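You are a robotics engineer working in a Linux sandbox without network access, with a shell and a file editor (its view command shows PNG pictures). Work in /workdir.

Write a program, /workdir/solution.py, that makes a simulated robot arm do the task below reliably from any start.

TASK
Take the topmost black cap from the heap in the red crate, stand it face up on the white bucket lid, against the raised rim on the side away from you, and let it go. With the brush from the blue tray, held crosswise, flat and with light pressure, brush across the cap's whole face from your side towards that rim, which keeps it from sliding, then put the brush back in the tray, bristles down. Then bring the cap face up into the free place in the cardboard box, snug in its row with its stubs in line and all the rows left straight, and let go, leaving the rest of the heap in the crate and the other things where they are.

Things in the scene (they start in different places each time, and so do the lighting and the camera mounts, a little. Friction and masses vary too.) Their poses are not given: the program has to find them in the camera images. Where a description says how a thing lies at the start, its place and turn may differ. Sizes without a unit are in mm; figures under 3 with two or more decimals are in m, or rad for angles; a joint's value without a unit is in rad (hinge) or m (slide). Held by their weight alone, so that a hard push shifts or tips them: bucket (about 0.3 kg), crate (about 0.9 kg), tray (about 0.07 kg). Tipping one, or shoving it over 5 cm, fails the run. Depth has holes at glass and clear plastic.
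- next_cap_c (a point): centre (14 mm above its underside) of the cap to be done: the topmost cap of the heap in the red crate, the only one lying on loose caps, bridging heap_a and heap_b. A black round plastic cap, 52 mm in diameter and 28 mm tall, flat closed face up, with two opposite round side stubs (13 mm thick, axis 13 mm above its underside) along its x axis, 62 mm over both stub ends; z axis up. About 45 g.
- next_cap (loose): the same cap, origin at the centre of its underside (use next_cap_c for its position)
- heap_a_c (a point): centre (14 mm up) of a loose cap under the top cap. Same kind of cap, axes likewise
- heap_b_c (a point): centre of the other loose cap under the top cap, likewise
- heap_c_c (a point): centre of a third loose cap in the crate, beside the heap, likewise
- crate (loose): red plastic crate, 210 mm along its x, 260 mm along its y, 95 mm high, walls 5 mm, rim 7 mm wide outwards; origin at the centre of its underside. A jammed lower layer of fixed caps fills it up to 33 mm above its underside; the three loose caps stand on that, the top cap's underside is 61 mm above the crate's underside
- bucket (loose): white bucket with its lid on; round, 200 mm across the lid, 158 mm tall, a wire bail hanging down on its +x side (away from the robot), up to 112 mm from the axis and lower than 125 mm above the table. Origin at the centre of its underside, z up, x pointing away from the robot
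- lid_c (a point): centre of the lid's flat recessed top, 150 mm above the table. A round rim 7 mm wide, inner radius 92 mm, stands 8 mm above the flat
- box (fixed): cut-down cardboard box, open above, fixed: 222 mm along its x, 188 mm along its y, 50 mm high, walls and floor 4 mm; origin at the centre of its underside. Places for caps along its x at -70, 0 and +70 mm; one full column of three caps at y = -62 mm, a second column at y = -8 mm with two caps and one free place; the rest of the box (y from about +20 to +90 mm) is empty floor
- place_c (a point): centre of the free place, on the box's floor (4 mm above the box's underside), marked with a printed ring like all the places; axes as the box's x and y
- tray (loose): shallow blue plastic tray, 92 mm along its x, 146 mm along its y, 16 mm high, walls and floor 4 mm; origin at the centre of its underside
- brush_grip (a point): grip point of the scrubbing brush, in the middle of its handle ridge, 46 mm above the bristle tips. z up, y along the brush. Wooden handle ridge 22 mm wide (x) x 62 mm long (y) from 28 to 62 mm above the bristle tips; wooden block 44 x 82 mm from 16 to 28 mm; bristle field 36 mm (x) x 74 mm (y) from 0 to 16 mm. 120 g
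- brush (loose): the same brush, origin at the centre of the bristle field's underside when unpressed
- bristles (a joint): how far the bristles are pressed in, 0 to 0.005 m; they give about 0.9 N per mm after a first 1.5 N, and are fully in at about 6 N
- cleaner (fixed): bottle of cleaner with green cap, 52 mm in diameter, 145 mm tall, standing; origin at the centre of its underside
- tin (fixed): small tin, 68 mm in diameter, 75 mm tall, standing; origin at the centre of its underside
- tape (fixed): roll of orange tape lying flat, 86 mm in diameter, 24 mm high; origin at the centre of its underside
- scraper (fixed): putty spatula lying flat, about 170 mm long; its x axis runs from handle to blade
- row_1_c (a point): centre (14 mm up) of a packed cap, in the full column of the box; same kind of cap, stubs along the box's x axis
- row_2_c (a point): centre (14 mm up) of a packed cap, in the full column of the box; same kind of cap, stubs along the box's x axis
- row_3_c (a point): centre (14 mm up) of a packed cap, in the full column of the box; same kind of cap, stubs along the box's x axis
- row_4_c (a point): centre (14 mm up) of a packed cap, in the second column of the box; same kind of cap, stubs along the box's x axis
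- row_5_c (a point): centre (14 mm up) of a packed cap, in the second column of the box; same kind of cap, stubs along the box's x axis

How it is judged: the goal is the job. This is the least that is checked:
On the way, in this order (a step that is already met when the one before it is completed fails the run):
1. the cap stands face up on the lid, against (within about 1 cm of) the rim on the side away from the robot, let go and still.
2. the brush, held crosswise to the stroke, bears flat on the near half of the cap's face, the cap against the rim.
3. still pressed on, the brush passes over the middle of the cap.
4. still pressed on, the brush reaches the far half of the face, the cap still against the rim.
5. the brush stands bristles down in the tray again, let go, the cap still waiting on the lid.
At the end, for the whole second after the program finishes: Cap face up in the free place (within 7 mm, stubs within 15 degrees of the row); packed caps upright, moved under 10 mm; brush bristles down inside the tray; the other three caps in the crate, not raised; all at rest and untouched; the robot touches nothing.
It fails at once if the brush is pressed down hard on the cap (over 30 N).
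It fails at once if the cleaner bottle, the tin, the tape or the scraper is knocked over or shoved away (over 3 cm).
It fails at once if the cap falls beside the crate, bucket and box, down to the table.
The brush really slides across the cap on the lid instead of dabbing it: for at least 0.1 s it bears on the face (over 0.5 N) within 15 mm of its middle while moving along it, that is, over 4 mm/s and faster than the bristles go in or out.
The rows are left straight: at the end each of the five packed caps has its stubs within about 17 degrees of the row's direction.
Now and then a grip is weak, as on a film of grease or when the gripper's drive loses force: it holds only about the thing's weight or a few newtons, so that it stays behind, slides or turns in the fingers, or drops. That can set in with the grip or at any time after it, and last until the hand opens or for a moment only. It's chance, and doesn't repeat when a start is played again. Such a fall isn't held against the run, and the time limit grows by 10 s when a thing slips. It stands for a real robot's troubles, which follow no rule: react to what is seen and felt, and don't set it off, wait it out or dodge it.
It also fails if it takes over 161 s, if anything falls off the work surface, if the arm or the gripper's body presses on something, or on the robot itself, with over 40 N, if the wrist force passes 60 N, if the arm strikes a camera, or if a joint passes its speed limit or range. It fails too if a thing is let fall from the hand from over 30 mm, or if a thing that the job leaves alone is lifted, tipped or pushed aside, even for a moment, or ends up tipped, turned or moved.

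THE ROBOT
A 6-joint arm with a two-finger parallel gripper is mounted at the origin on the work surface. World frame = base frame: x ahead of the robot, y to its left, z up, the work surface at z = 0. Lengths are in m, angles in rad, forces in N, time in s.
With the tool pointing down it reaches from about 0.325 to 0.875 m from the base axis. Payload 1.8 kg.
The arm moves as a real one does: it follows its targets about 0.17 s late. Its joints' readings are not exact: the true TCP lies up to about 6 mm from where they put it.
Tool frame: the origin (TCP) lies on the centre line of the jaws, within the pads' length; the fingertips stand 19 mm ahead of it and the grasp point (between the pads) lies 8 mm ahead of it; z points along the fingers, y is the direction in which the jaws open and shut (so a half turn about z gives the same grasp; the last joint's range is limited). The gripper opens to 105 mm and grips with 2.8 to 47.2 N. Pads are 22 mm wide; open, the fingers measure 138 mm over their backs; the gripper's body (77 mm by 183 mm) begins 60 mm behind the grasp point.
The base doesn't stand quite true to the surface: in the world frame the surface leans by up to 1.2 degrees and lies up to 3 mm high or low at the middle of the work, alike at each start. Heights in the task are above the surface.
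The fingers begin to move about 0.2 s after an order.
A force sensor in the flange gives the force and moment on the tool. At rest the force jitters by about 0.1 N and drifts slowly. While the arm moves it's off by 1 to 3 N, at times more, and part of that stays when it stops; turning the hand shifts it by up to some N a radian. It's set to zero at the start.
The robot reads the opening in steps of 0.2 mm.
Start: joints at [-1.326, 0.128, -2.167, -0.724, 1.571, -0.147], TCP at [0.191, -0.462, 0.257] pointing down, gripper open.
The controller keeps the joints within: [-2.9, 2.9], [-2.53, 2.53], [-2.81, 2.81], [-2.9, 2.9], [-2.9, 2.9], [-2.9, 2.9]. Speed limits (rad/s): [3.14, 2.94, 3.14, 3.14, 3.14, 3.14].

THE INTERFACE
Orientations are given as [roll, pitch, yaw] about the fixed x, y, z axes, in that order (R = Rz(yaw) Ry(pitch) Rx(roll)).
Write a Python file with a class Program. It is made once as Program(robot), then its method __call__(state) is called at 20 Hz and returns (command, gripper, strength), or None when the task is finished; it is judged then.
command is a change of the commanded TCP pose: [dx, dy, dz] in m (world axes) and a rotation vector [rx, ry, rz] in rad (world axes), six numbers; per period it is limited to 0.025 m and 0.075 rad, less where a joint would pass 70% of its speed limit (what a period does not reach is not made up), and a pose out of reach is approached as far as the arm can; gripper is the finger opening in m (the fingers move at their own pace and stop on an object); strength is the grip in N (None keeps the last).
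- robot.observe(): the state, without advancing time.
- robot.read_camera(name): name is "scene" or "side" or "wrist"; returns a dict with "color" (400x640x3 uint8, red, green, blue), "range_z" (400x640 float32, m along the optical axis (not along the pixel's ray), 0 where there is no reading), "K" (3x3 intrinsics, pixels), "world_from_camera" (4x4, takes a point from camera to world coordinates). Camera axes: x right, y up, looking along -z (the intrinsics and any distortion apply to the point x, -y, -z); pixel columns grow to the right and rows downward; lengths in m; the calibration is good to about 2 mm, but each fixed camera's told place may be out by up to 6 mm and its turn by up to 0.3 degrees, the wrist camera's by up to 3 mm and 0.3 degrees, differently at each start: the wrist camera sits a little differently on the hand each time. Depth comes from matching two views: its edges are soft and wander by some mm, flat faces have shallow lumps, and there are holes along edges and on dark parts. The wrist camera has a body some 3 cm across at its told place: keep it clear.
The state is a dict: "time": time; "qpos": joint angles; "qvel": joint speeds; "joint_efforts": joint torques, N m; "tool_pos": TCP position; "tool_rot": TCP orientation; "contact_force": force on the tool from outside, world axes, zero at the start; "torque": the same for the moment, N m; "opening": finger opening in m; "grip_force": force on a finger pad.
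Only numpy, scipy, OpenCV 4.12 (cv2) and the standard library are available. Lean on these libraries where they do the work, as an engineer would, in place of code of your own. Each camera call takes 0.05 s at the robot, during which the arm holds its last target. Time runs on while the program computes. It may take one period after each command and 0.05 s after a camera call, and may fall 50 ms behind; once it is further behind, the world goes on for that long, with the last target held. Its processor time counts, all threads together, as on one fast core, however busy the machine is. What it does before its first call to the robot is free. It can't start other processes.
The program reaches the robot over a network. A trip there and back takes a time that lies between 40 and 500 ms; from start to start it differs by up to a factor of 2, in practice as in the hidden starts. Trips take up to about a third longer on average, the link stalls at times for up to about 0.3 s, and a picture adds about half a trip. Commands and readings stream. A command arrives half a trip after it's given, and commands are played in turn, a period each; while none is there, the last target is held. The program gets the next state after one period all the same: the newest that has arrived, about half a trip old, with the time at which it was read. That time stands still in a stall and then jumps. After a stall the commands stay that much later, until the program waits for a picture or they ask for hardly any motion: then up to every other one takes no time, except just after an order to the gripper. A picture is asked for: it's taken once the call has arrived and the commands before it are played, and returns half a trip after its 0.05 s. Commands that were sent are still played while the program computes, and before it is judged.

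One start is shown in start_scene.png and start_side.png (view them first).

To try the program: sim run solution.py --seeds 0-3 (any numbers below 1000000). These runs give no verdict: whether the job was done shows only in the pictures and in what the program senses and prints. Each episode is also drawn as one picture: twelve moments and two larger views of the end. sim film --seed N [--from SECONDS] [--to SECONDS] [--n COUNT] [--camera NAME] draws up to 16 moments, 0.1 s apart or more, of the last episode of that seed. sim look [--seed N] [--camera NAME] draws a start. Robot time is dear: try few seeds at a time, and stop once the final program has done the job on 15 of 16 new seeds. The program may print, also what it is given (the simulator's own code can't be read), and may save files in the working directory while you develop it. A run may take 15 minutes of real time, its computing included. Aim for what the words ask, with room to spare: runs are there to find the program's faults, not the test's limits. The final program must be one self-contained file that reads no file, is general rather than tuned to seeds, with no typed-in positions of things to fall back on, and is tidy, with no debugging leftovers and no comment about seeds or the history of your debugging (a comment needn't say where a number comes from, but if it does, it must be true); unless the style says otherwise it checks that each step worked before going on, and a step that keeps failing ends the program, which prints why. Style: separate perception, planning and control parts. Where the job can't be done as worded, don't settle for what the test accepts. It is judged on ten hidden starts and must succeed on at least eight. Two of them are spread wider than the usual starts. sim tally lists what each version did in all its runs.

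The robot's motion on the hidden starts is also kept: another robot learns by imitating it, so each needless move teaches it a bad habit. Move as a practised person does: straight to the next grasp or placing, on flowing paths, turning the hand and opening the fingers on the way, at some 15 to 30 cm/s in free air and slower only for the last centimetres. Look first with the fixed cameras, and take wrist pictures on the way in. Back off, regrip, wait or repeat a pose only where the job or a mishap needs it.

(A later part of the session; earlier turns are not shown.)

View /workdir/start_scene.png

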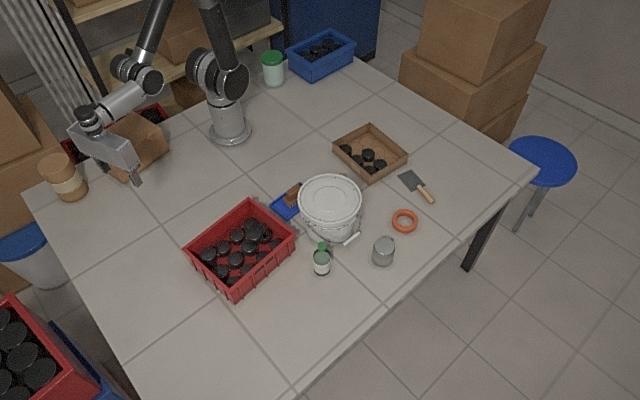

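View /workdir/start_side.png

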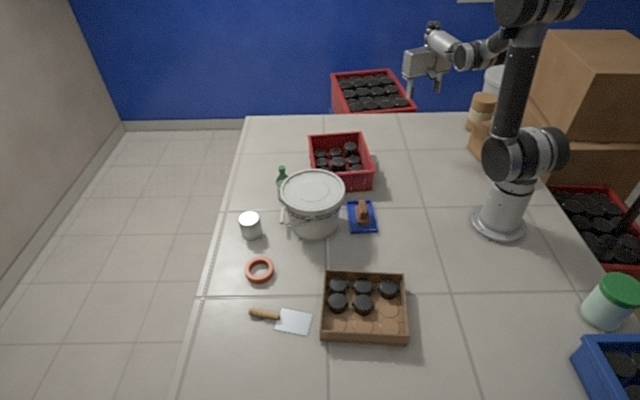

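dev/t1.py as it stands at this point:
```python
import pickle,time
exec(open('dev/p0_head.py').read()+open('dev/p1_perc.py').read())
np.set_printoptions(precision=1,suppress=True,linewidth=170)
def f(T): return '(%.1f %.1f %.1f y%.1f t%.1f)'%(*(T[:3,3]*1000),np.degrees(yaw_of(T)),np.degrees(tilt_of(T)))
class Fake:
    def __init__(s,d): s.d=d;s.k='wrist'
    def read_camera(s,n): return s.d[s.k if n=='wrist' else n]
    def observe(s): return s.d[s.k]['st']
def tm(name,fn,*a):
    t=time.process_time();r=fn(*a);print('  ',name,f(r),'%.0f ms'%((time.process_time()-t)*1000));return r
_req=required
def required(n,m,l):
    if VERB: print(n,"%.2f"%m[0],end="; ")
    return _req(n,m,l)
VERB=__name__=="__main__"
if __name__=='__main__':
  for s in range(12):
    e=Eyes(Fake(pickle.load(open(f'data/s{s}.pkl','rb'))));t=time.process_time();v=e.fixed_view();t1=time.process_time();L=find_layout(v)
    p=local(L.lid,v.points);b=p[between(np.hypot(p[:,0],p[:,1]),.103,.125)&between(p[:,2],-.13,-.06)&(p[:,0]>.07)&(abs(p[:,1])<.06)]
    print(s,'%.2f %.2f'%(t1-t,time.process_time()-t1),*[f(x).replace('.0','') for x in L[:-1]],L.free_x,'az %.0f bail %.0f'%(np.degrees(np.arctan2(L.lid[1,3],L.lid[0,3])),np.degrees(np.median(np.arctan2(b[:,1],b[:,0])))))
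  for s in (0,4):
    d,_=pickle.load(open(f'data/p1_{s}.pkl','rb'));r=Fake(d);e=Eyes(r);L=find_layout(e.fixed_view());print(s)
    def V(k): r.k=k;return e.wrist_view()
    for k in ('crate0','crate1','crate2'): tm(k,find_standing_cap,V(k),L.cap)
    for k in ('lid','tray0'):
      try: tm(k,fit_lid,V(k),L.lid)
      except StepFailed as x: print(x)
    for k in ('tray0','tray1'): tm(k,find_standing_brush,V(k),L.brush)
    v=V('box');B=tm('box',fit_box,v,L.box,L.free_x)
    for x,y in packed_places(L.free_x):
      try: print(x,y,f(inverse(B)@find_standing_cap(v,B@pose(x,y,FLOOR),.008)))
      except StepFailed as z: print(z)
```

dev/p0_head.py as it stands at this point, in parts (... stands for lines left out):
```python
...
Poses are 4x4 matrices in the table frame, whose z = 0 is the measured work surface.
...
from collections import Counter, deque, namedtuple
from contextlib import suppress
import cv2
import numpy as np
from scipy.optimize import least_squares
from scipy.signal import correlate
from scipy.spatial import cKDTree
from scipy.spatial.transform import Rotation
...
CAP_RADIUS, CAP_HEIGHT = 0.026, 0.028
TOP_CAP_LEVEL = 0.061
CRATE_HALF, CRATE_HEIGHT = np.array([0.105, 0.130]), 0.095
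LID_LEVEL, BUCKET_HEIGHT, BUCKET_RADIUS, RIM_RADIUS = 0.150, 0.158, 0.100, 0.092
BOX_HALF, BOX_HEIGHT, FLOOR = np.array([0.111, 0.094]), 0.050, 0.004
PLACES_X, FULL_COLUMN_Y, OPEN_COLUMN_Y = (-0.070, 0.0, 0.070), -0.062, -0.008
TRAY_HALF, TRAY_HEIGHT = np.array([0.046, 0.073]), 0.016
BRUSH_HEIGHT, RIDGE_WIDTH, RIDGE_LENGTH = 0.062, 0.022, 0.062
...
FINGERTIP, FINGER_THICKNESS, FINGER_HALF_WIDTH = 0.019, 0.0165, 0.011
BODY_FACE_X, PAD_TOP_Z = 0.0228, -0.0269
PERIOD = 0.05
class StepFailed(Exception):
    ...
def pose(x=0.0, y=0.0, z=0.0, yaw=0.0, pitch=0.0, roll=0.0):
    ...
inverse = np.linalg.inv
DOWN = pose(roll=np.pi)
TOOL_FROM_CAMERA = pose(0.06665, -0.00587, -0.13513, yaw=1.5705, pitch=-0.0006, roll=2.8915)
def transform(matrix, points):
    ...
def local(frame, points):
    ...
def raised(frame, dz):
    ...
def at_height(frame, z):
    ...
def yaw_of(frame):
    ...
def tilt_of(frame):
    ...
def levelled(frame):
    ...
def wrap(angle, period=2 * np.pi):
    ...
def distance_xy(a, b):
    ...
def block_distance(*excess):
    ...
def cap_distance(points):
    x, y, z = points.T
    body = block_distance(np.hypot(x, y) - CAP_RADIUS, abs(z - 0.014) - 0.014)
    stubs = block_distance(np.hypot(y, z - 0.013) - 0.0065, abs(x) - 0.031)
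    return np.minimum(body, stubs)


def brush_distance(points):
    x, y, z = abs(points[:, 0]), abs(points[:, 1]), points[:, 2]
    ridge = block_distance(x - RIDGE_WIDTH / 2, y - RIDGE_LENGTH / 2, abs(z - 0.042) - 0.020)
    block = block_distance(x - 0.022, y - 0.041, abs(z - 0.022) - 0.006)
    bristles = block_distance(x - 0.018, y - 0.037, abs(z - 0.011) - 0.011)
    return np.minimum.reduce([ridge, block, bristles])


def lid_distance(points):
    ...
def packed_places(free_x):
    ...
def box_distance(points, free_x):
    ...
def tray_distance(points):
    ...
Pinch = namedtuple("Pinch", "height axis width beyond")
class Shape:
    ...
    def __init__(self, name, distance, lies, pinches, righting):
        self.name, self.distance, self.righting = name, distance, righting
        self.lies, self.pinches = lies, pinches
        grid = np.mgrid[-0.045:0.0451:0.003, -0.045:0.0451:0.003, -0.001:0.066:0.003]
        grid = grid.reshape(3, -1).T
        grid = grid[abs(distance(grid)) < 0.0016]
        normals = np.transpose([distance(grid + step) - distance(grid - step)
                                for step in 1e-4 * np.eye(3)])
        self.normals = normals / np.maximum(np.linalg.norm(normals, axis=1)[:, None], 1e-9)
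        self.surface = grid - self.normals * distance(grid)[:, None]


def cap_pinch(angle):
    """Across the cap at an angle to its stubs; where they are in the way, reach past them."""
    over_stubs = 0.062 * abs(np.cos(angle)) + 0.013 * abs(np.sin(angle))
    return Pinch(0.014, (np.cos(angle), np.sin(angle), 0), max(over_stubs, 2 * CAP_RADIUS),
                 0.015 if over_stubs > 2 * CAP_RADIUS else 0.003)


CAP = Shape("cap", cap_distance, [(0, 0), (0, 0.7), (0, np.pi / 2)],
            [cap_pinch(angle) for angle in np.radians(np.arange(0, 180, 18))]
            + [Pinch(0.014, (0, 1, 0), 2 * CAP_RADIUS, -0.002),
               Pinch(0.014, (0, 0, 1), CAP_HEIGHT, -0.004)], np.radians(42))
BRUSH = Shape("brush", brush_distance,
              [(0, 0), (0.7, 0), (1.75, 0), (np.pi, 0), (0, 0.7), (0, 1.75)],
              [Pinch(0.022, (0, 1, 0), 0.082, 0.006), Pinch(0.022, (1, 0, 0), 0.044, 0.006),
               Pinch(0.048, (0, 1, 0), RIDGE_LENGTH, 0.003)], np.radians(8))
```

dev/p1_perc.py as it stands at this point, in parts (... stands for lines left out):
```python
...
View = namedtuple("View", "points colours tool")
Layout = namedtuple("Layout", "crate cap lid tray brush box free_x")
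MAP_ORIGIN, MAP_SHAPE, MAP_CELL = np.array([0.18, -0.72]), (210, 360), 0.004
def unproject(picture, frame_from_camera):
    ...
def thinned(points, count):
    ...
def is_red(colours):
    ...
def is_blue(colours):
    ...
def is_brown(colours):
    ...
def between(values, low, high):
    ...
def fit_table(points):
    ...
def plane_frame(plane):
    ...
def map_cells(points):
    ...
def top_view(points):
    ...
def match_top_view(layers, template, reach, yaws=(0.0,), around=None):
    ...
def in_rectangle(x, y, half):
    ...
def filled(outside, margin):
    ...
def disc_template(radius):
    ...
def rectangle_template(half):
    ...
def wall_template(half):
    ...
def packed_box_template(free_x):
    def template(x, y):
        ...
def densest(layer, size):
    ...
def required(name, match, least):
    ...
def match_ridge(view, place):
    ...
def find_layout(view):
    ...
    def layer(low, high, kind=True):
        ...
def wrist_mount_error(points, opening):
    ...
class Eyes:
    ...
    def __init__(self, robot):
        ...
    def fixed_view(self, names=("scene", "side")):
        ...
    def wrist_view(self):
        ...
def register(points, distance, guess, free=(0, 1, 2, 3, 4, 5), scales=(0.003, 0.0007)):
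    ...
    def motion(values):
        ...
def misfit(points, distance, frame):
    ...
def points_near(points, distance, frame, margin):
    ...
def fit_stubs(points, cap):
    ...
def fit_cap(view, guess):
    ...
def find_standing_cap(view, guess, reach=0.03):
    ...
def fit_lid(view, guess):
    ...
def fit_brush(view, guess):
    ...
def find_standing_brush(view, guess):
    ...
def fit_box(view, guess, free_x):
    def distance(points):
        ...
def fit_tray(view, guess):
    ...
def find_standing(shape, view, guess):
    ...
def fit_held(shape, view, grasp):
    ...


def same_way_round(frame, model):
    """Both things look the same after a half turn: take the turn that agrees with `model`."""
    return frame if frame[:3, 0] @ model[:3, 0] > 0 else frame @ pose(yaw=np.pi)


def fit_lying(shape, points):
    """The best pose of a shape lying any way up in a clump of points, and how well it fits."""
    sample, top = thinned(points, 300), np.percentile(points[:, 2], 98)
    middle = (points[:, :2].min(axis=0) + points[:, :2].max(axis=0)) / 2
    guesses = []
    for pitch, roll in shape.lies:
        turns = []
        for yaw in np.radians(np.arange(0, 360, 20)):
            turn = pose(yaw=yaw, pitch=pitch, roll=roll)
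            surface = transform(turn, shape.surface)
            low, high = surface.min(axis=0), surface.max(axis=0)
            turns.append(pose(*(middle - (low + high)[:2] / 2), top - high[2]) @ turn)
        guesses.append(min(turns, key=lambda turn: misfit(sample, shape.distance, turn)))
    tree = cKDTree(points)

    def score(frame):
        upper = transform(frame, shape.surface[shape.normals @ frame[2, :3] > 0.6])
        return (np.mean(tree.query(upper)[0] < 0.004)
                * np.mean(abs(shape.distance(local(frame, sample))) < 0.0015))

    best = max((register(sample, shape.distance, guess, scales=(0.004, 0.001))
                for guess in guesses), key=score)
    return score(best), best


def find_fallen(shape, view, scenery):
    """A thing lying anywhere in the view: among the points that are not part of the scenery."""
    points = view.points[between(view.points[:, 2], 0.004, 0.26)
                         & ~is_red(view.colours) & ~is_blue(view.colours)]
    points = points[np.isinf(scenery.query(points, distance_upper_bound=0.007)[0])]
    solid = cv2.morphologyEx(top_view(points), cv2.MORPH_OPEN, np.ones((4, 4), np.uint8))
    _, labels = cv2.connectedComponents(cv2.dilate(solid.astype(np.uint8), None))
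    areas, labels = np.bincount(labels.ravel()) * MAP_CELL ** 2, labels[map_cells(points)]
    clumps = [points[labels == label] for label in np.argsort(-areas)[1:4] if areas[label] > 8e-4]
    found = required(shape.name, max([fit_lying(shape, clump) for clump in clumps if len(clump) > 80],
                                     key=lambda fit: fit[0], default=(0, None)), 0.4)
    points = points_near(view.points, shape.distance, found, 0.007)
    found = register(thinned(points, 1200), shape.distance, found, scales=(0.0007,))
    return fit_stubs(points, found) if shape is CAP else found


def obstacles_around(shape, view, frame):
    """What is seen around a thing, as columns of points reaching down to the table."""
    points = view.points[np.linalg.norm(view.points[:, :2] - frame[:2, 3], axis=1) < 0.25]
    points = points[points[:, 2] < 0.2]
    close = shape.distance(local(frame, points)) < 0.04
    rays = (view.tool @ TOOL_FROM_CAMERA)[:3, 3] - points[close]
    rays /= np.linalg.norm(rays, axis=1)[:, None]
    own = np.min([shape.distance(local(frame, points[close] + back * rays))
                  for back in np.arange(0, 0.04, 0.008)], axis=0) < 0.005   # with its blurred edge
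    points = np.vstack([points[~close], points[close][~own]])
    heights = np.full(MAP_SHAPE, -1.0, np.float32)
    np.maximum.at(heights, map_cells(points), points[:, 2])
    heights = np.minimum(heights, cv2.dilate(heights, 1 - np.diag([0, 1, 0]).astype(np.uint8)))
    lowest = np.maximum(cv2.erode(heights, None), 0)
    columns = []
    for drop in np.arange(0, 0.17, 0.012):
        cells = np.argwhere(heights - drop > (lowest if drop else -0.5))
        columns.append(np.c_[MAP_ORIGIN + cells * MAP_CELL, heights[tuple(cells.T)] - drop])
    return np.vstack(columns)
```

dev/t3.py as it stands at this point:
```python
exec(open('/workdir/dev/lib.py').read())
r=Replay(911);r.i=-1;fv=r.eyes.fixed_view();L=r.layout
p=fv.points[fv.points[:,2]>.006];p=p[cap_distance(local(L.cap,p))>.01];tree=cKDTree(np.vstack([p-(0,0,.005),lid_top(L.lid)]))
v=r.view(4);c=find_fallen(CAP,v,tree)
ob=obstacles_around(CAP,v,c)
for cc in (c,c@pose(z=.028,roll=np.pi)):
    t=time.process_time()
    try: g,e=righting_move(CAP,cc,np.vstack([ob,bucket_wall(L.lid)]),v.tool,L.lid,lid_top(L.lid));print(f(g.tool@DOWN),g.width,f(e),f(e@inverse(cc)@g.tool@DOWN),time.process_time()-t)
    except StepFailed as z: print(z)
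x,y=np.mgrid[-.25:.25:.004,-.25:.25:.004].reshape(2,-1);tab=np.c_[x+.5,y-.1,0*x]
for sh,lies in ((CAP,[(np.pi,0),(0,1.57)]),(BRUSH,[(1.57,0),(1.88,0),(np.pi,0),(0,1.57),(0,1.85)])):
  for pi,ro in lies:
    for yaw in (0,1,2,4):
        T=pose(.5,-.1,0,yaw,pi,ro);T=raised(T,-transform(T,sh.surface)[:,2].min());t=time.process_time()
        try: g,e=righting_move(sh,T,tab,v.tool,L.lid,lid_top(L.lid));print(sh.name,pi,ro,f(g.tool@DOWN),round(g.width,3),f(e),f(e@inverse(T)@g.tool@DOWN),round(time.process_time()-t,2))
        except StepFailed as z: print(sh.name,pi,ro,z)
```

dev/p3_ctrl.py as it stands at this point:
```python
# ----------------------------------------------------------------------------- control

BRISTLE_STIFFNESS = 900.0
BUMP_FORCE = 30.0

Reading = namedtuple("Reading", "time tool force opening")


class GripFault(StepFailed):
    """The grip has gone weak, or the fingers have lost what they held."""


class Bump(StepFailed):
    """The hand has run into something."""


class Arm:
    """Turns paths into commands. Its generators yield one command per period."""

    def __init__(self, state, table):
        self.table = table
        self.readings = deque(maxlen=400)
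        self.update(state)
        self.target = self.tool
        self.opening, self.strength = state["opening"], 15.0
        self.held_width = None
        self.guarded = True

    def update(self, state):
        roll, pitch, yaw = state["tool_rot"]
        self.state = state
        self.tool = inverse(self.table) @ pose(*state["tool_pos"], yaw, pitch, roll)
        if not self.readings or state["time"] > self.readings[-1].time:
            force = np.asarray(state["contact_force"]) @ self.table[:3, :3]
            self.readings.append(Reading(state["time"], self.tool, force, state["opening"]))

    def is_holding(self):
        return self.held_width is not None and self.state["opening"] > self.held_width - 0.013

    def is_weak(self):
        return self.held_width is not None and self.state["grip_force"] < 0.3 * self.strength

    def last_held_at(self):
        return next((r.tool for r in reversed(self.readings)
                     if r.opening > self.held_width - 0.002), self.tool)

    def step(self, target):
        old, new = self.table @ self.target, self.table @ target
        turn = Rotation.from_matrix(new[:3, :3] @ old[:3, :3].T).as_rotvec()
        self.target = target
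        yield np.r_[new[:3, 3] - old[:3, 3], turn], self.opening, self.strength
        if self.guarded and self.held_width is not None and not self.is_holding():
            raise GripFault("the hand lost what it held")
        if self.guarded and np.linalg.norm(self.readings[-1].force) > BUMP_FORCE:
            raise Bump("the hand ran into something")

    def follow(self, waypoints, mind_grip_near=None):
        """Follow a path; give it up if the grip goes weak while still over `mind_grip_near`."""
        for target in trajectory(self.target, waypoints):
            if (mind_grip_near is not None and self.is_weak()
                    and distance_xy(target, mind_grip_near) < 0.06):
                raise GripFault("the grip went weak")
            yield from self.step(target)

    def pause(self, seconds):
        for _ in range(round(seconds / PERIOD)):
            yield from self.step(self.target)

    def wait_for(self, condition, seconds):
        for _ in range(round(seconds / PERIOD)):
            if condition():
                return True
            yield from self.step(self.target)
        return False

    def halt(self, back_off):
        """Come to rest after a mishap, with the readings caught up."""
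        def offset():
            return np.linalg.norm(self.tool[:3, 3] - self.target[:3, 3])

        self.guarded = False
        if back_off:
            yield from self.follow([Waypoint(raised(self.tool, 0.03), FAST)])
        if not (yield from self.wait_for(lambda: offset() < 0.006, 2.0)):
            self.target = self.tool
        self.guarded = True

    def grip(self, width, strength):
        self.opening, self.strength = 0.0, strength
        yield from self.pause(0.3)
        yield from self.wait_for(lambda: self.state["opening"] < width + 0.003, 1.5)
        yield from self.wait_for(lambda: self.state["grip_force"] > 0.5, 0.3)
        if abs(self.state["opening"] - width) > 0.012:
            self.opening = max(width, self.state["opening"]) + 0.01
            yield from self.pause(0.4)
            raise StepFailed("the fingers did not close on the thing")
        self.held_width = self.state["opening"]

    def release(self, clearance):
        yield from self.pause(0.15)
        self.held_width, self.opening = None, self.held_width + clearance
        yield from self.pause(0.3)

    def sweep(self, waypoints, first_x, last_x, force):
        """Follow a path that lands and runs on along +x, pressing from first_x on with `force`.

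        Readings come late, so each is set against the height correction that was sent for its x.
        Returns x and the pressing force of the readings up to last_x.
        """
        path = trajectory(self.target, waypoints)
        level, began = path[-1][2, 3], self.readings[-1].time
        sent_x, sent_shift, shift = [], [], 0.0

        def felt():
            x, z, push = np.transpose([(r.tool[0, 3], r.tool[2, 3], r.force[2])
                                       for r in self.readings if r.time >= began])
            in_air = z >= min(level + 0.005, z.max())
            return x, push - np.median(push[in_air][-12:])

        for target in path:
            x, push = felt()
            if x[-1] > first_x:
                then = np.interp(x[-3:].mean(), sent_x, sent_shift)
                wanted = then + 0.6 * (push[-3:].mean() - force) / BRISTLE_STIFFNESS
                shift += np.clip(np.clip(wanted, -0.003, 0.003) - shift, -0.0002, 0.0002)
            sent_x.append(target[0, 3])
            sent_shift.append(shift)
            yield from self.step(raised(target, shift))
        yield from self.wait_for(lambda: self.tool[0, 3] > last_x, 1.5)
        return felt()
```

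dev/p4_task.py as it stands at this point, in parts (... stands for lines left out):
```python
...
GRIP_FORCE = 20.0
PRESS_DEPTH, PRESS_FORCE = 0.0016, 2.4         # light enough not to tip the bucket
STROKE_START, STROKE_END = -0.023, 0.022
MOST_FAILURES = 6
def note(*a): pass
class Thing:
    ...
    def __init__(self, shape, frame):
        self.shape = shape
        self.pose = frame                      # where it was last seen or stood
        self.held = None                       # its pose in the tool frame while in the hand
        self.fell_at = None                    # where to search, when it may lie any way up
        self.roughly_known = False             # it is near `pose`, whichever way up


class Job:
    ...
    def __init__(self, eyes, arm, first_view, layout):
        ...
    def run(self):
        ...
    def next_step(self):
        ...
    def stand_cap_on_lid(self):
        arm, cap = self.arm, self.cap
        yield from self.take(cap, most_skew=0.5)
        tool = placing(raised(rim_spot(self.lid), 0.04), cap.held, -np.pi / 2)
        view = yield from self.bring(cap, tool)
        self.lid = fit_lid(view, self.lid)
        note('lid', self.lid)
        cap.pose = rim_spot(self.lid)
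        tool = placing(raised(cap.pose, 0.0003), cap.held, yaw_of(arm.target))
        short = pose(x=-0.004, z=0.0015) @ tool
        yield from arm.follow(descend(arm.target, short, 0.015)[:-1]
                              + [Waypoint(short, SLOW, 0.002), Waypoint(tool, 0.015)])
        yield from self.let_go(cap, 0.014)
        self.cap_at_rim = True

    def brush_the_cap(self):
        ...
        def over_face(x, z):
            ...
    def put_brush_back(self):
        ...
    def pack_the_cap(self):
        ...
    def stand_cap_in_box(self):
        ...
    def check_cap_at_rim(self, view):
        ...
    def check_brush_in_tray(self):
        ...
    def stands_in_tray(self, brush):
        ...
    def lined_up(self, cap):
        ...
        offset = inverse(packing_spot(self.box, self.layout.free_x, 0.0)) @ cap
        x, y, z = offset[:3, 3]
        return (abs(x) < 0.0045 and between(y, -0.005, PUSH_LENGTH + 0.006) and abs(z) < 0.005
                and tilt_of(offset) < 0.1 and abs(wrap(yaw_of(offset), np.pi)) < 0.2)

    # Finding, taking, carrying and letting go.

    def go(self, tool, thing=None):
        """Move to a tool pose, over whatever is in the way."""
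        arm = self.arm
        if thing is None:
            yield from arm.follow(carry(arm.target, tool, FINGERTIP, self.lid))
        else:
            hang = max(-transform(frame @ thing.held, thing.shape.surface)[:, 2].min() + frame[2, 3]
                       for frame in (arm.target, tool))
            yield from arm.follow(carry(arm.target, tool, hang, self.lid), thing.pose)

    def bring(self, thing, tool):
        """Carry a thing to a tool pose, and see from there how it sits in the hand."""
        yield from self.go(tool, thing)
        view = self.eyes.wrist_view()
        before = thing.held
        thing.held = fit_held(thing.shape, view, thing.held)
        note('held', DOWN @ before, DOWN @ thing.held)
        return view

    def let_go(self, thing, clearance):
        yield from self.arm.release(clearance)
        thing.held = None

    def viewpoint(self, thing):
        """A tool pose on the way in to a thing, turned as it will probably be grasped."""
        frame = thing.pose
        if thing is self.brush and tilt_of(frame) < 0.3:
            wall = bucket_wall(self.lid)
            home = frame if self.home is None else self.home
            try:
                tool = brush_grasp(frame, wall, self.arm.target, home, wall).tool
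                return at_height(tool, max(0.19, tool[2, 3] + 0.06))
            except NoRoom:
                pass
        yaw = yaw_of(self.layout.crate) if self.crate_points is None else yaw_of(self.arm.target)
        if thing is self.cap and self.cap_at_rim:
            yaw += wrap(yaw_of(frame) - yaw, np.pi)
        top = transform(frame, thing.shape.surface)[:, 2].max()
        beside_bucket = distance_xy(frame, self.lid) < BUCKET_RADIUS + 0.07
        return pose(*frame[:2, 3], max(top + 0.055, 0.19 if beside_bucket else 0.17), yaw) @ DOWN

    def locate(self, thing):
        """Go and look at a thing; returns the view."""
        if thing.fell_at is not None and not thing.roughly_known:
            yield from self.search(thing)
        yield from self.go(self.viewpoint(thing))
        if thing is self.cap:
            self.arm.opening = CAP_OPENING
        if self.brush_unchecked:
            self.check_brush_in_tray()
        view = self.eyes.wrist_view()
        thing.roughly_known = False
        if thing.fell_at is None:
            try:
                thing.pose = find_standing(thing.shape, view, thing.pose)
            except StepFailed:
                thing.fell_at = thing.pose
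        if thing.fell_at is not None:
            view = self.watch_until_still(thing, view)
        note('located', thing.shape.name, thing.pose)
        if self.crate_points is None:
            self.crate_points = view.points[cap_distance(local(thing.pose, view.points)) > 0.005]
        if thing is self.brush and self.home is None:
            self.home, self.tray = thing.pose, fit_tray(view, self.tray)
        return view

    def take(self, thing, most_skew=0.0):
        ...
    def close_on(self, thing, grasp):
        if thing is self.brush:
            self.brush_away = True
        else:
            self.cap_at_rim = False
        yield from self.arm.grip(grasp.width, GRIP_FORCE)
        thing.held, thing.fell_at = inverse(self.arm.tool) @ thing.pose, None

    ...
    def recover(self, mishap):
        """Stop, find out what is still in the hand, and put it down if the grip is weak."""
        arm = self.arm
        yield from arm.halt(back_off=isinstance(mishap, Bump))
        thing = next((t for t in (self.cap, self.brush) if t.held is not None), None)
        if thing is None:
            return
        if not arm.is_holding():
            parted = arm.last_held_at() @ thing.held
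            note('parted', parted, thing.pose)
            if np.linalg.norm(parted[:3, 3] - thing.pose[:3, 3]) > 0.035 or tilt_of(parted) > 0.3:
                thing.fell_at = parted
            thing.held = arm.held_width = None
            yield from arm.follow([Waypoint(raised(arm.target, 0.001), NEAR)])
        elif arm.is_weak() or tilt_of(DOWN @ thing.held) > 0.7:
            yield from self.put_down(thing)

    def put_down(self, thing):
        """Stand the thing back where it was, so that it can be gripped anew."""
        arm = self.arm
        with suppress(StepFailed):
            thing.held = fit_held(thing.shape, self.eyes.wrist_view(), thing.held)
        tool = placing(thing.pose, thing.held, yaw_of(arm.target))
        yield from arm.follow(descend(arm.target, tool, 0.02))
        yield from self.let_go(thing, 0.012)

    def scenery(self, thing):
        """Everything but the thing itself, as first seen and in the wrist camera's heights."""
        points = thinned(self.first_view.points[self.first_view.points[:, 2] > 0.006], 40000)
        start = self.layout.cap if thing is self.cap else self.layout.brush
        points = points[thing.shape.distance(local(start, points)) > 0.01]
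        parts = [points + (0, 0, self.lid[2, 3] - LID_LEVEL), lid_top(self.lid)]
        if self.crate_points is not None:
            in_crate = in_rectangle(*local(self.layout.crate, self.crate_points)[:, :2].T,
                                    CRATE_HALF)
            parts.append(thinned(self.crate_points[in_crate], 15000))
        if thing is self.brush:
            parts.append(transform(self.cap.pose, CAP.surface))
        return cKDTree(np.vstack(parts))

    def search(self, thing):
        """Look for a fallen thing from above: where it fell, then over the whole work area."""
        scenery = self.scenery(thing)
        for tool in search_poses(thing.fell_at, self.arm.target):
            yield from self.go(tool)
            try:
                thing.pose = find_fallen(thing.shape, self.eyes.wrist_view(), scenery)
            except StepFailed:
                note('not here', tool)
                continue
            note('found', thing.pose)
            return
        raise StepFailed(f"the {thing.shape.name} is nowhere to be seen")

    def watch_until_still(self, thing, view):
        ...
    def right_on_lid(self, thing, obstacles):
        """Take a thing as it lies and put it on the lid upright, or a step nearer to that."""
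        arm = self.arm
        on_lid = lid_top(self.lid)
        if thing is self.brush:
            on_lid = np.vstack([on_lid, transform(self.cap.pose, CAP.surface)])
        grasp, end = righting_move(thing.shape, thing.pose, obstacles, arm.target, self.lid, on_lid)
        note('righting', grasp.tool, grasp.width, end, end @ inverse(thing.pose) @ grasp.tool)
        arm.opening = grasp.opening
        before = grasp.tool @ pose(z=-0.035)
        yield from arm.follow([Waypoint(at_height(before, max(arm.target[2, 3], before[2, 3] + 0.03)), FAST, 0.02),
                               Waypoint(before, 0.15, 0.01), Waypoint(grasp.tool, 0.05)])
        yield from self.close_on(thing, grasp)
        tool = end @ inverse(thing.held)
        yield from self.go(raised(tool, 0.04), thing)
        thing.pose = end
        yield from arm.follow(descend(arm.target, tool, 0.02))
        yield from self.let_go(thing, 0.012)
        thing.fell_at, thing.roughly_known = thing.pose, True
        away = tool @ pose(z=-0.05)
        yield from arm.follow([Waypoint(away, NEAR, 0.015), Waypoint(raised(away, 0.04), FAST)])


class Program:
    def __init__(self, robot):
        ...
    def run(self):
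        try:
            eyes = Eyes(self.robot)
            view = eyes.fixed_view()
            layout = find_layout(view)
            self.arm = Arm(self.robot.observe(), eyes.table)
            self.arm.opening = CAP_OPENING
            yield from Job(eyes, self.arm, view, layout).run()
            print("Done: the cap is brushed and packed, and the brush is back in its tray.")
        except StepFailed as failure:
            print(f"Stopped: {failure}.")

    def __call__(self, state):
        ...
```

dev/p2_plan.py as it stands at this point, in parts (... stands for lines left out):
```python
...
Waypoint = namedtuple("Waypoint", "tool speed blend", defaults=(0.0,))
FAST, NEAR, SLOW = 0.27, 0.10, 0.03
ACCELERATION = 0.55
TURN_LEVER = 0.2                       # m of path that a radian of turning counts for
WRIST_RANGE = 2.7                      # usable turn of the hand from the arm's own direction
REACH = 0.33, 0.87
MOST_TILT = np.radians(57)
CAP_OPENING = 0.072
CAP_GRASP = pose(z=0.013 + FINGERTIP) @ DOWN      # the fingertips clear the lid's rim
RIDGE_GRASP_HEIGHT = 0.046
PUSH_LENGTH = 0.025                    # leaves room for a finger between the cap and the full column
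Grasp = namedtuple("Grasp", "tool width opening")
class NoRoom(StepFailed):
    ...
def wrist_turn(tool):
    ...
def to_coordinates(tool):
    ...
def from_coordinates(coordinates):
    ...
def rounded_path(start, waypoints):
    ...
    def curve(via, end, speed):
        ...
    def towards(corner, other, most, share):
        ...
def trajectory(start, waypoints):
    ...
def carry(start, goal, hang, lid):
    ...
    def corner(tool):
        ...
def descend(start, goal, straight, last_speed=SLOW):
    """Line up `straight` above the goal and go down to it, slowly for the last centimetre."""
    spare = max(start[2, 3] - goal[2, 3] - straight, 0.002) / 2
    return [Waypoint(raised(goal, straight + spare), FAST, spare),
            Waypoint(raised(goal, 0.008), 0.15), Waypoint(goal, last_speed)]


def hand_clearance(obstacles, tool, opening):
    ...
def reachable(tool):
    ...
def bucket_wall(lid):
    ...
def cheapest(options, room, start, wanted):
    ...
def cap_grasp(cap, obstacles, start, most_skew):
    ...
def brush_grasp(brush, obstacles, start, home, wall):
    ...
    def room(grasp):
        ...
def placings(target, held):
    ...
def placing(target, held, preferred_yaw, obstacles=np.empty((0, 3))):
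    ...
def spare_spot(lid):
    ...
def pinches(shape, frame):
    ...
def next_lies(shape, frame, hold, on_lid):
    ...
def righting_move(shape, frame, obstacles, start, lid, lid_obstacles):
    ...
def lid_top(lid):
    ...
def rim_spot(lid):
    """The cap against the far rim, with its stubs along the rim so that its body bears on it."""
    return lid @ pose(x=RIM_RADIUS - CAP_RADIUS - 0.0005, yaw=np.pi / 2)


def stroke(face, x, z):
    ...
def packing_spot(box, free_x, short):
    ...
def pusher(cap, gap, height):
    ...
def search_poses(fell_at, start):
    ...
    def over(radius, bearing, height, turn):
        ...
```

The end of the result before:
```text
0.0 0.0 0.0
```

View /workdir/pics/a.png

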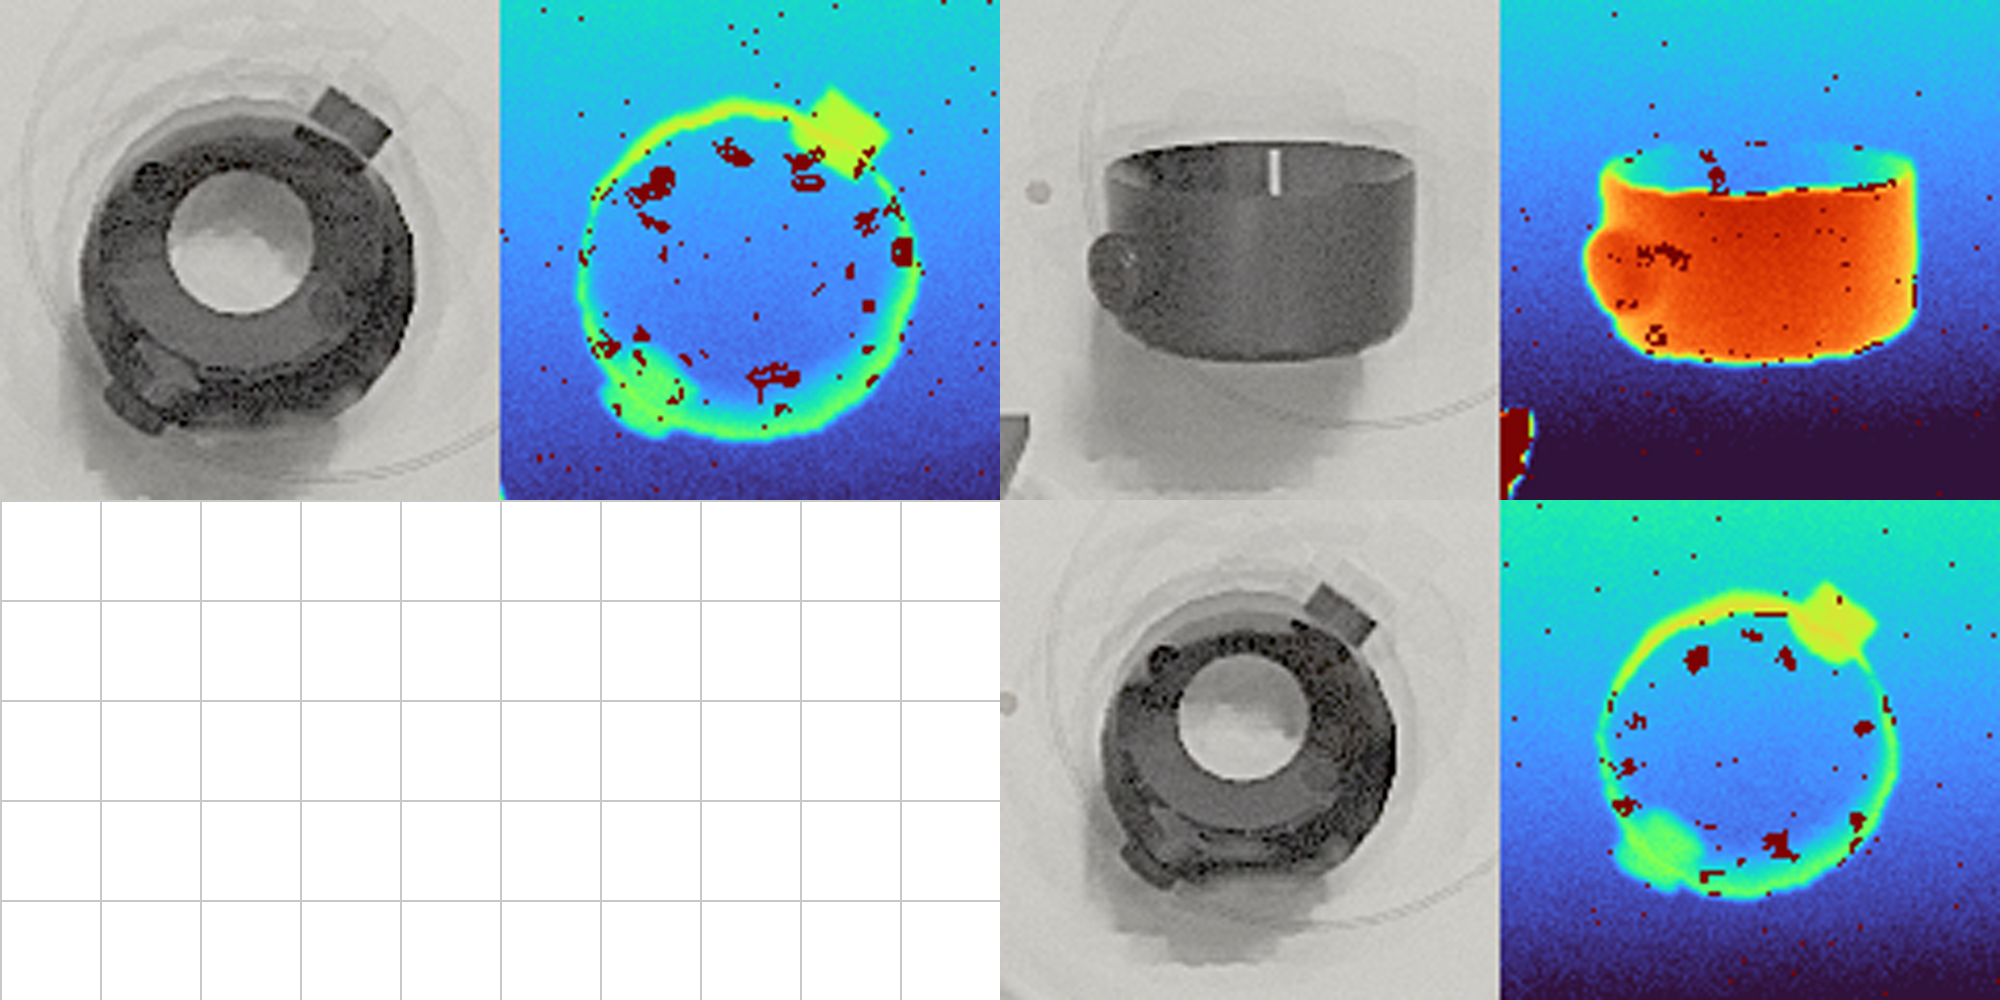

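```bash
cd /workdir; python3 - <<'E'
s=open('dev/p0_head.py').read()
s=s.replace('''def brush_distance''','''def cap_shell_distance(points):
    """The cap as it shows from any side: a thin shell, open below, the stubs reaching inside."""
    x, y, z = points.T
    radius = np.hypot(x, y)
    wall = block_distance(abs(radius - CAP_RADIUS + 0.0004) - 0.0004, abs(z - 0.014) - 0.014)
    face = block_distance(radius - CAP_RADIUS, abs(z - CAP_HEIGHT + 0.0004) - 0.0004)
    stubs = block_distance(np.hypot(y, z - 0.013) - 0.0065, abs(abs(x) - 0.025) - 0.006)
    return np.minimum.reduce([wall, face, stubs])


def brush_distance''')
s=s.replace('Shape("cap", cap_distance, [(0, 0), (0, 0.7), (0, np.pi / 2)],','Shape("cap", cap_shell_distance, [(0, roll) for roll in (0, 0.7, np.pi / 2, 2.4, np.pi)],')
s=s.replace("        self.normals = normals /","        normals /=").replace("        normals /= np.maximum","        normals /= np.maximum").replace("grid - self.normals *","grid - normals *")
open('dev/p0_head.py','w').write(s)

s=open('dev/p1_perc.py').read()
a=s.index("def fit_lying");b=s.index("def obstacles_around")
s=s[:a]+'''def fit_lying(shape, clump, view):
    """The best pose of a shape lying any way up in a clump of points, and how well it fits."""
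    sample, top = thinned(clump, 300), np.percentile(clump[:, 2], 98)
    middle = np.percentile(clump[:, :2], [2, 98], axis=0).mean(axis=0)
    around = view.points[np.linalg.norm(view.points[:, :2] - middle, axis=1) < 0.07]
    seen, camera = cKDTree(around), (view.tool @ TOOL_FROM_CAMERA)[:3, 3]

    def score(frame):
        """The share of the clump that is on the shape, times that of its near side that is seen."""
        surface = transform(frame, shape.surface)
        rays = local(view.tool @ TOOL_FROM_CAMERA, surface)
        order = np.argsort(-rays[:, 2])
        cells = np.round(rays[order, :2] / rays[order, 2:] * np.linalg.norm(camera - surface[0])
                         / 0.005)
        near_side = surface[order[np.unique(cells @ (1, 1000), return_index=True)[1]]]
        return (np.mean(abs(shape.distance(local(frame, sample))) < 0.002)
                * np.mean(seen.query(near_side)[0] < 0.0035) * (surface[:, 2].min() > -0.018))

    fits = []
    for pitch, roll in shape.lies:
        turns = []
        for yaw in np.radians(np.arange(0, 360, 20)):
            turn = pose(yaw=yaw, pitch=pitch, roll=roll)
            surface = transform(turn, shape.surface)
            low, high = surface.min(axis=0), surface.max(axis=0)
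            turns.append(pose(*(middle - (low + high)[:2] / 2), top - high[2]) @ turn)
        guess = min(turns, key=lambda turn: misfit(sample, shape.distance, turn))
        fits.append(register(sample, shape.distance, guess, scales=(0.004, 0.001)))
    best = max(fits, key=score)
    if shape is CAP:
        both_ways = [best, best @ pose(z=CAP_HEIGHT, roll=np.pi)]
        best = min(both_ways, key=lambda frame: misfit(clump, shape.distance, frame) - score(frame))
    return score(best), best


def find_fallen(shape, view, scenery):
    """A thing lying anywhere in the view: among the points that are not part of the scenery."""
    points = view.points[between(view.points[:, 2], 0.008, 0.26) & (view.points[:, 0] > 0.2)
                         & ~is_red(view.colours) & ~is_blue(view.colours)]
    points = points[np.isinf(scenery.query(points, distance_upper_bound=0.007)[0])]
    occupied = top_view(points)
    labels = cv2.connectedComponents(occupied.astype(np.uint8))[1]
    areas, labels = np.bincount(labels.ravel(), occupied.ravel()), labels[map_cells(points)]
    clumps = [points[labels == label] for label in np.argsort(-areas)[:4] if areas[label] > 25]
    fits = [fit_lying(shape, clump, view) for clump in clumps
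            if len(clump) > 80 and np.ptp(clump[:, :2], axis=0).min() > 0.02]
    found = required(shape.name, max(fits, key=lambda fit: fit[0], default=(0, None)), 0.45)
    points = points_near(view.points, shape.distance, found, 0.006)
    if shape is CAP:
        turns = [found @ pose(yaw=yaw) for yaw in np.radians(np.arange(0, 180, 6))]
        found = min(turns, key=lambda turn: misfit(points, shape.distance, turn))
    return register(thinned(points, 1500), shape.distance, found, scales=(0.001,))


'''+s[b:]
open('dev/p1_perc.py','w').write(s)
E
cat > dev/t5.py <<'E'
import sys
exec(open('/workdir/dev/lib.py').read())
_r=required
def required(n,m,l):
    print('   score %.2f'%m[0],end=' ');return _r(n,m,l)
for seed,idx in eval(sys.argv[1]):
  r=Replay(seed);r.i=-1;fv=r.eyes.fixed_view();L=r.layout;sh=eval(sys.argv[2])
  p=fv.points[fv.points[:,2]>.006];p=p[sh.distance(local(L.cap if sh is CAP else L.brush,p))>.01];tree=cKDTree(np.vstack([thinned(p,40000)-(0,0,.004),lid_top(raised(L.lid,-.004))]))
  for i in idx:
    v=r.view(i);t=time.process_time()
    try: c=find_fallen(sh,v,tree);print(seed,i,f(c),'%.1fs'%(time.process_time()-t))
    except StepFailed as e: print(seed,i,e,'%.1fs'%(time.process_time()-t))
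E
python3 dev/t5.py "[(911,[3,4]),(903,range(2,31))]" CAP
```

```text
   score 0.96    score 0.60    score 0.86    score 0.79    score 0.62    score 0.73    score 0.73    score 0.98 911 3 (740.3 -41.6 43.2 y-42.9 t0.7) 1.8s
   score 0.96 911 4 (740.5 -41.1 43.2 y-17.0 t0.6) 1.2s
   score 0.97    score 0.87    score 0.91    score 0.74    score 0.77    score 0.75    score 0.80    score 0.65 903 2 (522.2 -252.9 56.3 y-109.7 t0.5) 1.5s
   score 0.84 903 3 (598.6 -332.9 -0.8 y32.8 t1.1) 1.5s
   score 0.45 903 4 (519.4 -246.2 56.3 y94.8 t2.0) 1.1s
   score 0.98 903 5 (622.6 14.0 192.1 y92.8 t1.7) 0.7s
   score 0.99 903 6 (627.2 20.6 145.8 y89.1 t0.3) 0.7s
   score 0.98 903 7 (631.4 39.8 172.4 y161.0 t91.4) 1.2s
   score 0.95 903 8 (631.1 39.5 172.2 y-18.1 t91.4) 1.7s
   score 0.62 903 9 (630.1 22.9 174.7 y28.9 t178.8) 1.6s
   score 0.63 903 10 (630.5 22.7 174.6 y29.3 t178.7) 1.5s
   score 0.36 903 11 the cap is not to be seen 1.3s
   score 0.51 903 12 (511.9 -216.6 28.0 y4.8 t1.1) 1.1s
   score 0.05 903 13 the cap is not to be seen 0.5s
   score 0.60 903 14 (631.6 22.1 174.5 y28.6 t179.7) 1.1s
   score 0.34 903 15 the cap is not to be seen 1.1s
   score 0.34 903 16 the cap is not to be seen 1.3s
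   score 0.06 903 17 the cap is not to be seen 0.5s
   score 0.57 903 18 (631.4 21.8 174.5 y28.9 t179.7) 1.3s
   score 0.36 903 19 the cap is not to be seen 1.1s
   score 0.40 903 20 the cap is not to be seen 1.3s
   score 0.18 903 21 the cap is not to be seen 1.0s
   score 0.12 903 22 the cap is not to be seen 1.3s
   score 0.00 903 23 the cap is not to be seen 0.1s
   score 0.66 903 24 (601.8 -209.7 1.3 y78.7 t0.9) 1.4s
   score 0.16 903 25 the cap is not to be seen 0.6s
   score 0.35 903 26 the cap is not to be seen 1.1s
   score 0.62 903 27 (631.3 22.4 174.6 y-150.3 t179.9) 1.4s
   score 0.35 903 28 the cap is not to be seen 1.3s
   score 0.36 903 29 the cap is not to be seen 1.3s
   score 0.07 903 30 the cap is not to be seen 0.6s
```

```bash
cd /workdir; python3 - <<'E'
exec(open('/workdir/dev/lib.py').read())
for seed,i,c in ((911,3,(.7403,-.0416,.071)),(903,3,(.5986,-.3329,.027)),(903,12,(.5119,-.2166,.056)),(903,24,(.6018,-.2097,.029))):
    r=Replay(seed);r.i=-1;fv=r.eyes.fixed_view();p=fv.points;k=np.hypot(*(p[:,:2]-c[:2]).T)<.02
    print(k.sum(),np.percentile(p[k,2],[5,25,50,75,95])*1000)
    v=r.view(i);k=np.linalg.norm(v.points-c,axis=1)<.02;print(' bright',np.median(v.colours[k]),np.median(v.colours[v.points[:,2]<.005]),np.percentile(v.colours.mean(1),75))
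for s in (0,1,2,4,5,10):
    r=Replay(s);v=r.view(2);c=find_standing_cap(v,r.layout.cap)[:3,3]+(0,0,.028);k=np.linalg.norm(v.points-c,axis=1)<.02;print(s,'cap',np.median(v.colours[k]),np.median(v.colours[v.points[:,2]<.005]))
E
```

```text
89 [70.5 72.8 74.  74.4 75.6]
 bright 158.0 157.0 169.0
111 [25.6 30.2 32.1 34.2 48.5]
 bright 87.0 190.0 174.66666666666666
127 [55.3 59.6 66.8 75.4 84.5]
 bright 59.0 169.0 187.0
33 [33.  35.3 36.  41.2 69.8]
 bright 47.0 152.0 160.66666666666666
0 cap 114.0 215.0
1 cap 85.0 197.0
2 cap 88.0 158.0
4 cap 87.0 195.0
5 cap 87.0 133.0
10 cap 74.0 169.0
```

```bash
cd /workdir; python3 - <<'E'
s=open('dev/p1_perc.py').read()
a=s.index("    seen, camera = cKDTree");b=s.index("    fits = []\n")
s=s[:a]+'''    seen, new, camera = cKDTree(around), cKDTree(clump), view.tool @ TOOL_FROM_CAMERA

    def score(frame):
        """The share of the clump that is on the shape, times that of its near side that is seen."""
        surface = transform(frame, shape.surface)
        rays = local(camera, surface)
        order = np.argsort(-rays[:, 2])
        cells = np.round(rays[order, :2] / rays[order, 2:] * rays[0, 2] / 0.005)
        near_side = surface[order[np.unique(cells @ (1, 1000), return_index=True)[1]]]
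        bottom = surface[:, 2].min()
        gaps = np.where(near_side[:, 2] < bottom + 0.01,
                        seen.query(near_side)[0], new.query(near_side)[0])
        return (np.mean(abs(shape.distance(local(frame, sample))) < 0.002)
                * np.mean(gaps < 0.004) * (bottom > -0.018))

'''+s[b:]
s=s.replace("default=(0, None)), 0.45)","default=(0, None)), 0.4)")
open('dev/p1_perc.py','w').write(s)

s=open('dev/p3_ctrl.py').read()
s=s.replace('''    def follow(self, waypoints, mind_grip_near=None):
        """Follow a path; give it up if the grip goes weak while still over `mind_grip_near`."""
        for target in trajectory(self.target, waypoints):
''','''    def follow(self, waypoints, opening=None, mind_grip_near=None):
        """Follow a path, and set the fingers to `opening` half way along.

        The path is given up if the grip goes weak while the hand is still over `mind_grip_near`.
        """
        path = trajectory(self.target, waypoints)
        for count, target in enumerate(path):
            if opening is not None and count >= len(path) // 2:
                self.opening = opening
''')
s=s.replace('''        def offset():
            return np.linalg.norm(self.tool[:3, 3] - self.target[:3, 3])
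''','''        def at_rest():
            return (np.linalg.norm(self.tool[:3, 3] - self.target[:3, 3]) < 0.005
                    and np.abs(self.state["qvel"]).max() < 0.05)
''').replace("self.wait_for(lambda: offset() < 0.006, 2.0)","self.wait_for(at_rest, 2.0)")
s=s.replace('''    def sweep(''','''    def regrip(self, tool):
        """Open the fingers round a thing that stands, shift to `tool` and close them again."""
        width = self.held_width
        yield from self.release(0.012)
        yield from self.follow([Waypoint(tool, SLOW)])
        yield from self.wait_for(lambda: self.state["opening"] > width + 0.008, 1.5)
        yield from self.grip(width, self.strength)

    def sweep(''')
open('dev/p3_ctrl.py','w').write(s)

s=open('dev/p4_task.py').read()
s=s.replace("placing(raised(rim_spot(self.lid), 0.04), cap.held, -np.pi / 2)","placing(raised(rim_spot(self.lid), 0.04), cap.held, yaw_of(arm.target))")
s=s.replace("placing(raised(cap.pose, 0.0003), cap.held","placing(cap.pose, cap.held").replace("z=0.0015) @ tool","z=0.002) @ tool")
a=s.index("    def go(self");b=s.index("    def bring(")
s=s[:a]+'''    def go(self, tool, opening=None):
        """Move the empty hand to a tool pose, over whatever is in the way."""
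        yield from self.arm.follow(carry(self.arm.target, tool, FINGERTIP, self.lid), opening)

    def carry_to(self, thing, tool):
        arm = self.arm
        hang = max(frame[2, 3] - transform(frame @ thing.held, thing.shape.surface)[:, 2].min()
                   for frame in (arm.target, tool))
        yield from arm.follow(carry(arm.target, tool, hang, self.lid), mind_grip_near=thing.pose)

'''+s[b:]
s=s.replace("yield from self.go(tool, thing)","yield from self.carry_to(thing, tool)").replace("yield from self.go(raised(tool, 0.04), thing)","yield from self.carry_to(thing, raised(tool, 0.04))")
a=s.index("    def viewpoint");b=s.index("        if self.brush_unchecked:")
s=s[:a]+'''    def viewpoint(self, thing):
        """A tool pose and opening on the way in to a thing, as it will probably be grasped."""
        frame, yaw = thing.pose, yaw_of(self.arm.target)
        if thing is self.brush and tilt_of(frame) < 0.3:
            wall, home = bucket_wall(self.lid), frame if self.home is None else self.home
            with suppress(NoRoom):
                tool, _, opening = brush_grasp(frame, wall, self.arm.target, home, wall)
                return at_height(tool, max(0.19, tool[2, 3] + 0.06)), opening
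        if thing is self.cap and self.cap_at_rim:
            yaw += wrap(yaw_of(frame) - yaw, np.pi)
        top = transform(frame, thing.shape.surface)[:, 2].max()
        by_bucket = distance_xy(frame, self.lid) < BUCKET_RADIUS + 0.07
        height = max(top + 0.055, 0.19 if by_bucket else 0.17)
        return pose(*frame[:2, 3], height, yaw) @ DOWN, CAP_OPENING

    def locate(self, thing):
        """Go and look at a thing; returns the view."""
        if thing.fell_at is not None and not thing.roughly_known:
            yield from self.search(thing)
        yield from self.go(*self.viewpoint(thing))
'''+s[b:]
s=s.replace("            yield from self.go(tool)\n","            yield from self.go(tool, 0.1)\n").replace("            self.arm.opening = CAP_OPENING\n            yield from Job","            yield from Job")
s=s.replace('''            yield from arm.follow([Waypoint(raised(arm.target, 0.001), NEAR)])
''','')
a=s.index("    def put_down");b=s.index("    def scenery")
s=s[:a]+'''    def grip_anew(self, thing):
        """Stand the thing down below the hand, where it was, and take a fresh hold of it."""
        arm = self.arm
        if np.linalg.norm((arm.target @ thing.held - thing.pose)[:3, 3]) > 0.005:
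            with suppress(StepFailed):
                thing.held = fit_held(thing.shape, self.eyes.wrist_view(), thing.held)
        stand = min((thing.pose @ pose(yaw=flip) for flip in (0, np.pi)),
                    key=lambda frame: np.linalg.norm(frame - arm.target @ thing.held))
        tool = stand @ inverse(thing.held)
        yield from arm.follow(descend(arm.target, tool, min(0.02, arm.target[2, 3] - tool[2, 3])))
        thing.pose, thing.held = stand, None
        yield from arm.regrip(stand @ inverse(thing.hold))
        thing.held = thing.hold

'''+s[b:]
s=s.replace("yield from self.put_down(thing)","yield from self.grip_anew(thing)").replace("elif arm.is_weak() or tilt_of(DOWN @ thing.held) > 0.7:","elif arm.is_weak() and distance_xy(arm.target, thing.pose) < 0.12:")
s=s.replace('''        thing.held, thing.fell_at = inverse(self.arm.tool) @ thing.pose, None
''','''        thing.hold = inverse(grasp.tool) @ thing.pose
        thing.held, thing.fell_at = inverse(self.arm.tool) @ thing.pose, None
''').replace('''        self.fell_at = None  ''','''        self.hold = None                       # the same, as the grasp was planned
        self.fell_at = None  ''')
open('dev/p4_task.py','w').write(s)
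s=open('dev/p2_plan.py').read()
s=s.replace('''    spare = max(start[2, 3] - goal[2, 3] - straight, 0.002) / 2
''','''    if start[2, 3] - goal[2, 3] < 0.012:
        return [Waypoint(goal, last_speed)]
    spare = max(start[2, 3] - goal[2, 3] - straight, 0.002) / 2
''').replace("RIM_RADIUS - CAP_RADIUS - 0.0005","RIM_RADIUS - CAP_RADIUS - 0.0007")
open('dev/p2_plan.py','w').write(s)
E
python3 dev/t5.py "[(911,[3,4]),(903,range(2,31))]" CAP | sed 's/.*score \(....\) 9/\1 9/' | paste - -
```

```text
0.94 911 3 (627.6 -52.7 21.6 y162.8 t87.7) 1.4s	0.88 911 4 (627.7 -52.2 21.5 y162.5 t86.9) 1.2s
0.66 903 2 (522.2 -252.9 56.3 y-109.7 t0.5) 1.5s	0.36 903 3 the cap is not to be seen 1.1s
0.49 903 4 (519.4 -246.2 56.3 y94.8 t2.0) 1.0s	0.99 903 5 (622.6 14.0 192.1 y92.8 t1.7) 0.7s
0.99 903 6 (627.2 20.6 145.8 y89.1 t0.3) 0.7s	0.97 903 7 (631.4 39.8 172.4 y161.0 t91.4) 1.1s
0.97 903 8 (631.2 39.6 172.3 y-18.1 t91.5) 1.2s	0.63 903 9 (630.1 23.0 174.7 y29.9 t178.9) 1.2s
0.64 903 10 (630.5 22.7 174.6 y29.2 t178.8) 1.3s	0.33 903 11 the cap is not to be seen 1.1s
0.39 903 12 the cap is not to be seen 1.2s	0.05 903 13 the cap is not to be seen 0.5s
0.59 903 14 (631.6 22.1 174.5 y28.6 t179.7) 1.1s	0.33 903 15 the cap is not to be seen 1.1s
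0.37 903 16 the cap is not to be seen 1.3s	0.05 903 17 the cap is not to be seen 0.6s
0.59 903 18 (631.4 21.9 174.5 y-151.4 t179.7) 1.4s	0.35 903 19 the cap is not to be seen 1.1s
0.39 903 20 the cap is not to be seen 1.3s	0.16 903 21 the cap is not to be seen 1.1s
0.12 903 22 the cap is not to be seen 0.9s	0.00 903 23 the cap is not to be seen 0.1s
0.39 903 24 the cap is not to be seen 1.3s	0.12 903 25 the cap is not to be seen 0.6s
0.29 903 26 the cap is not to be seen 1.0s	0.62 903 27 (631.3 22.4 174.6 y-150.3 t179.9) 1.4s
0.35 903 28 the cap is not to be seen 1.2s	0.39 903 29 the cap is not to be seen 1.3s
0.08 903 30 the cap is not to be seen 0.6s
```

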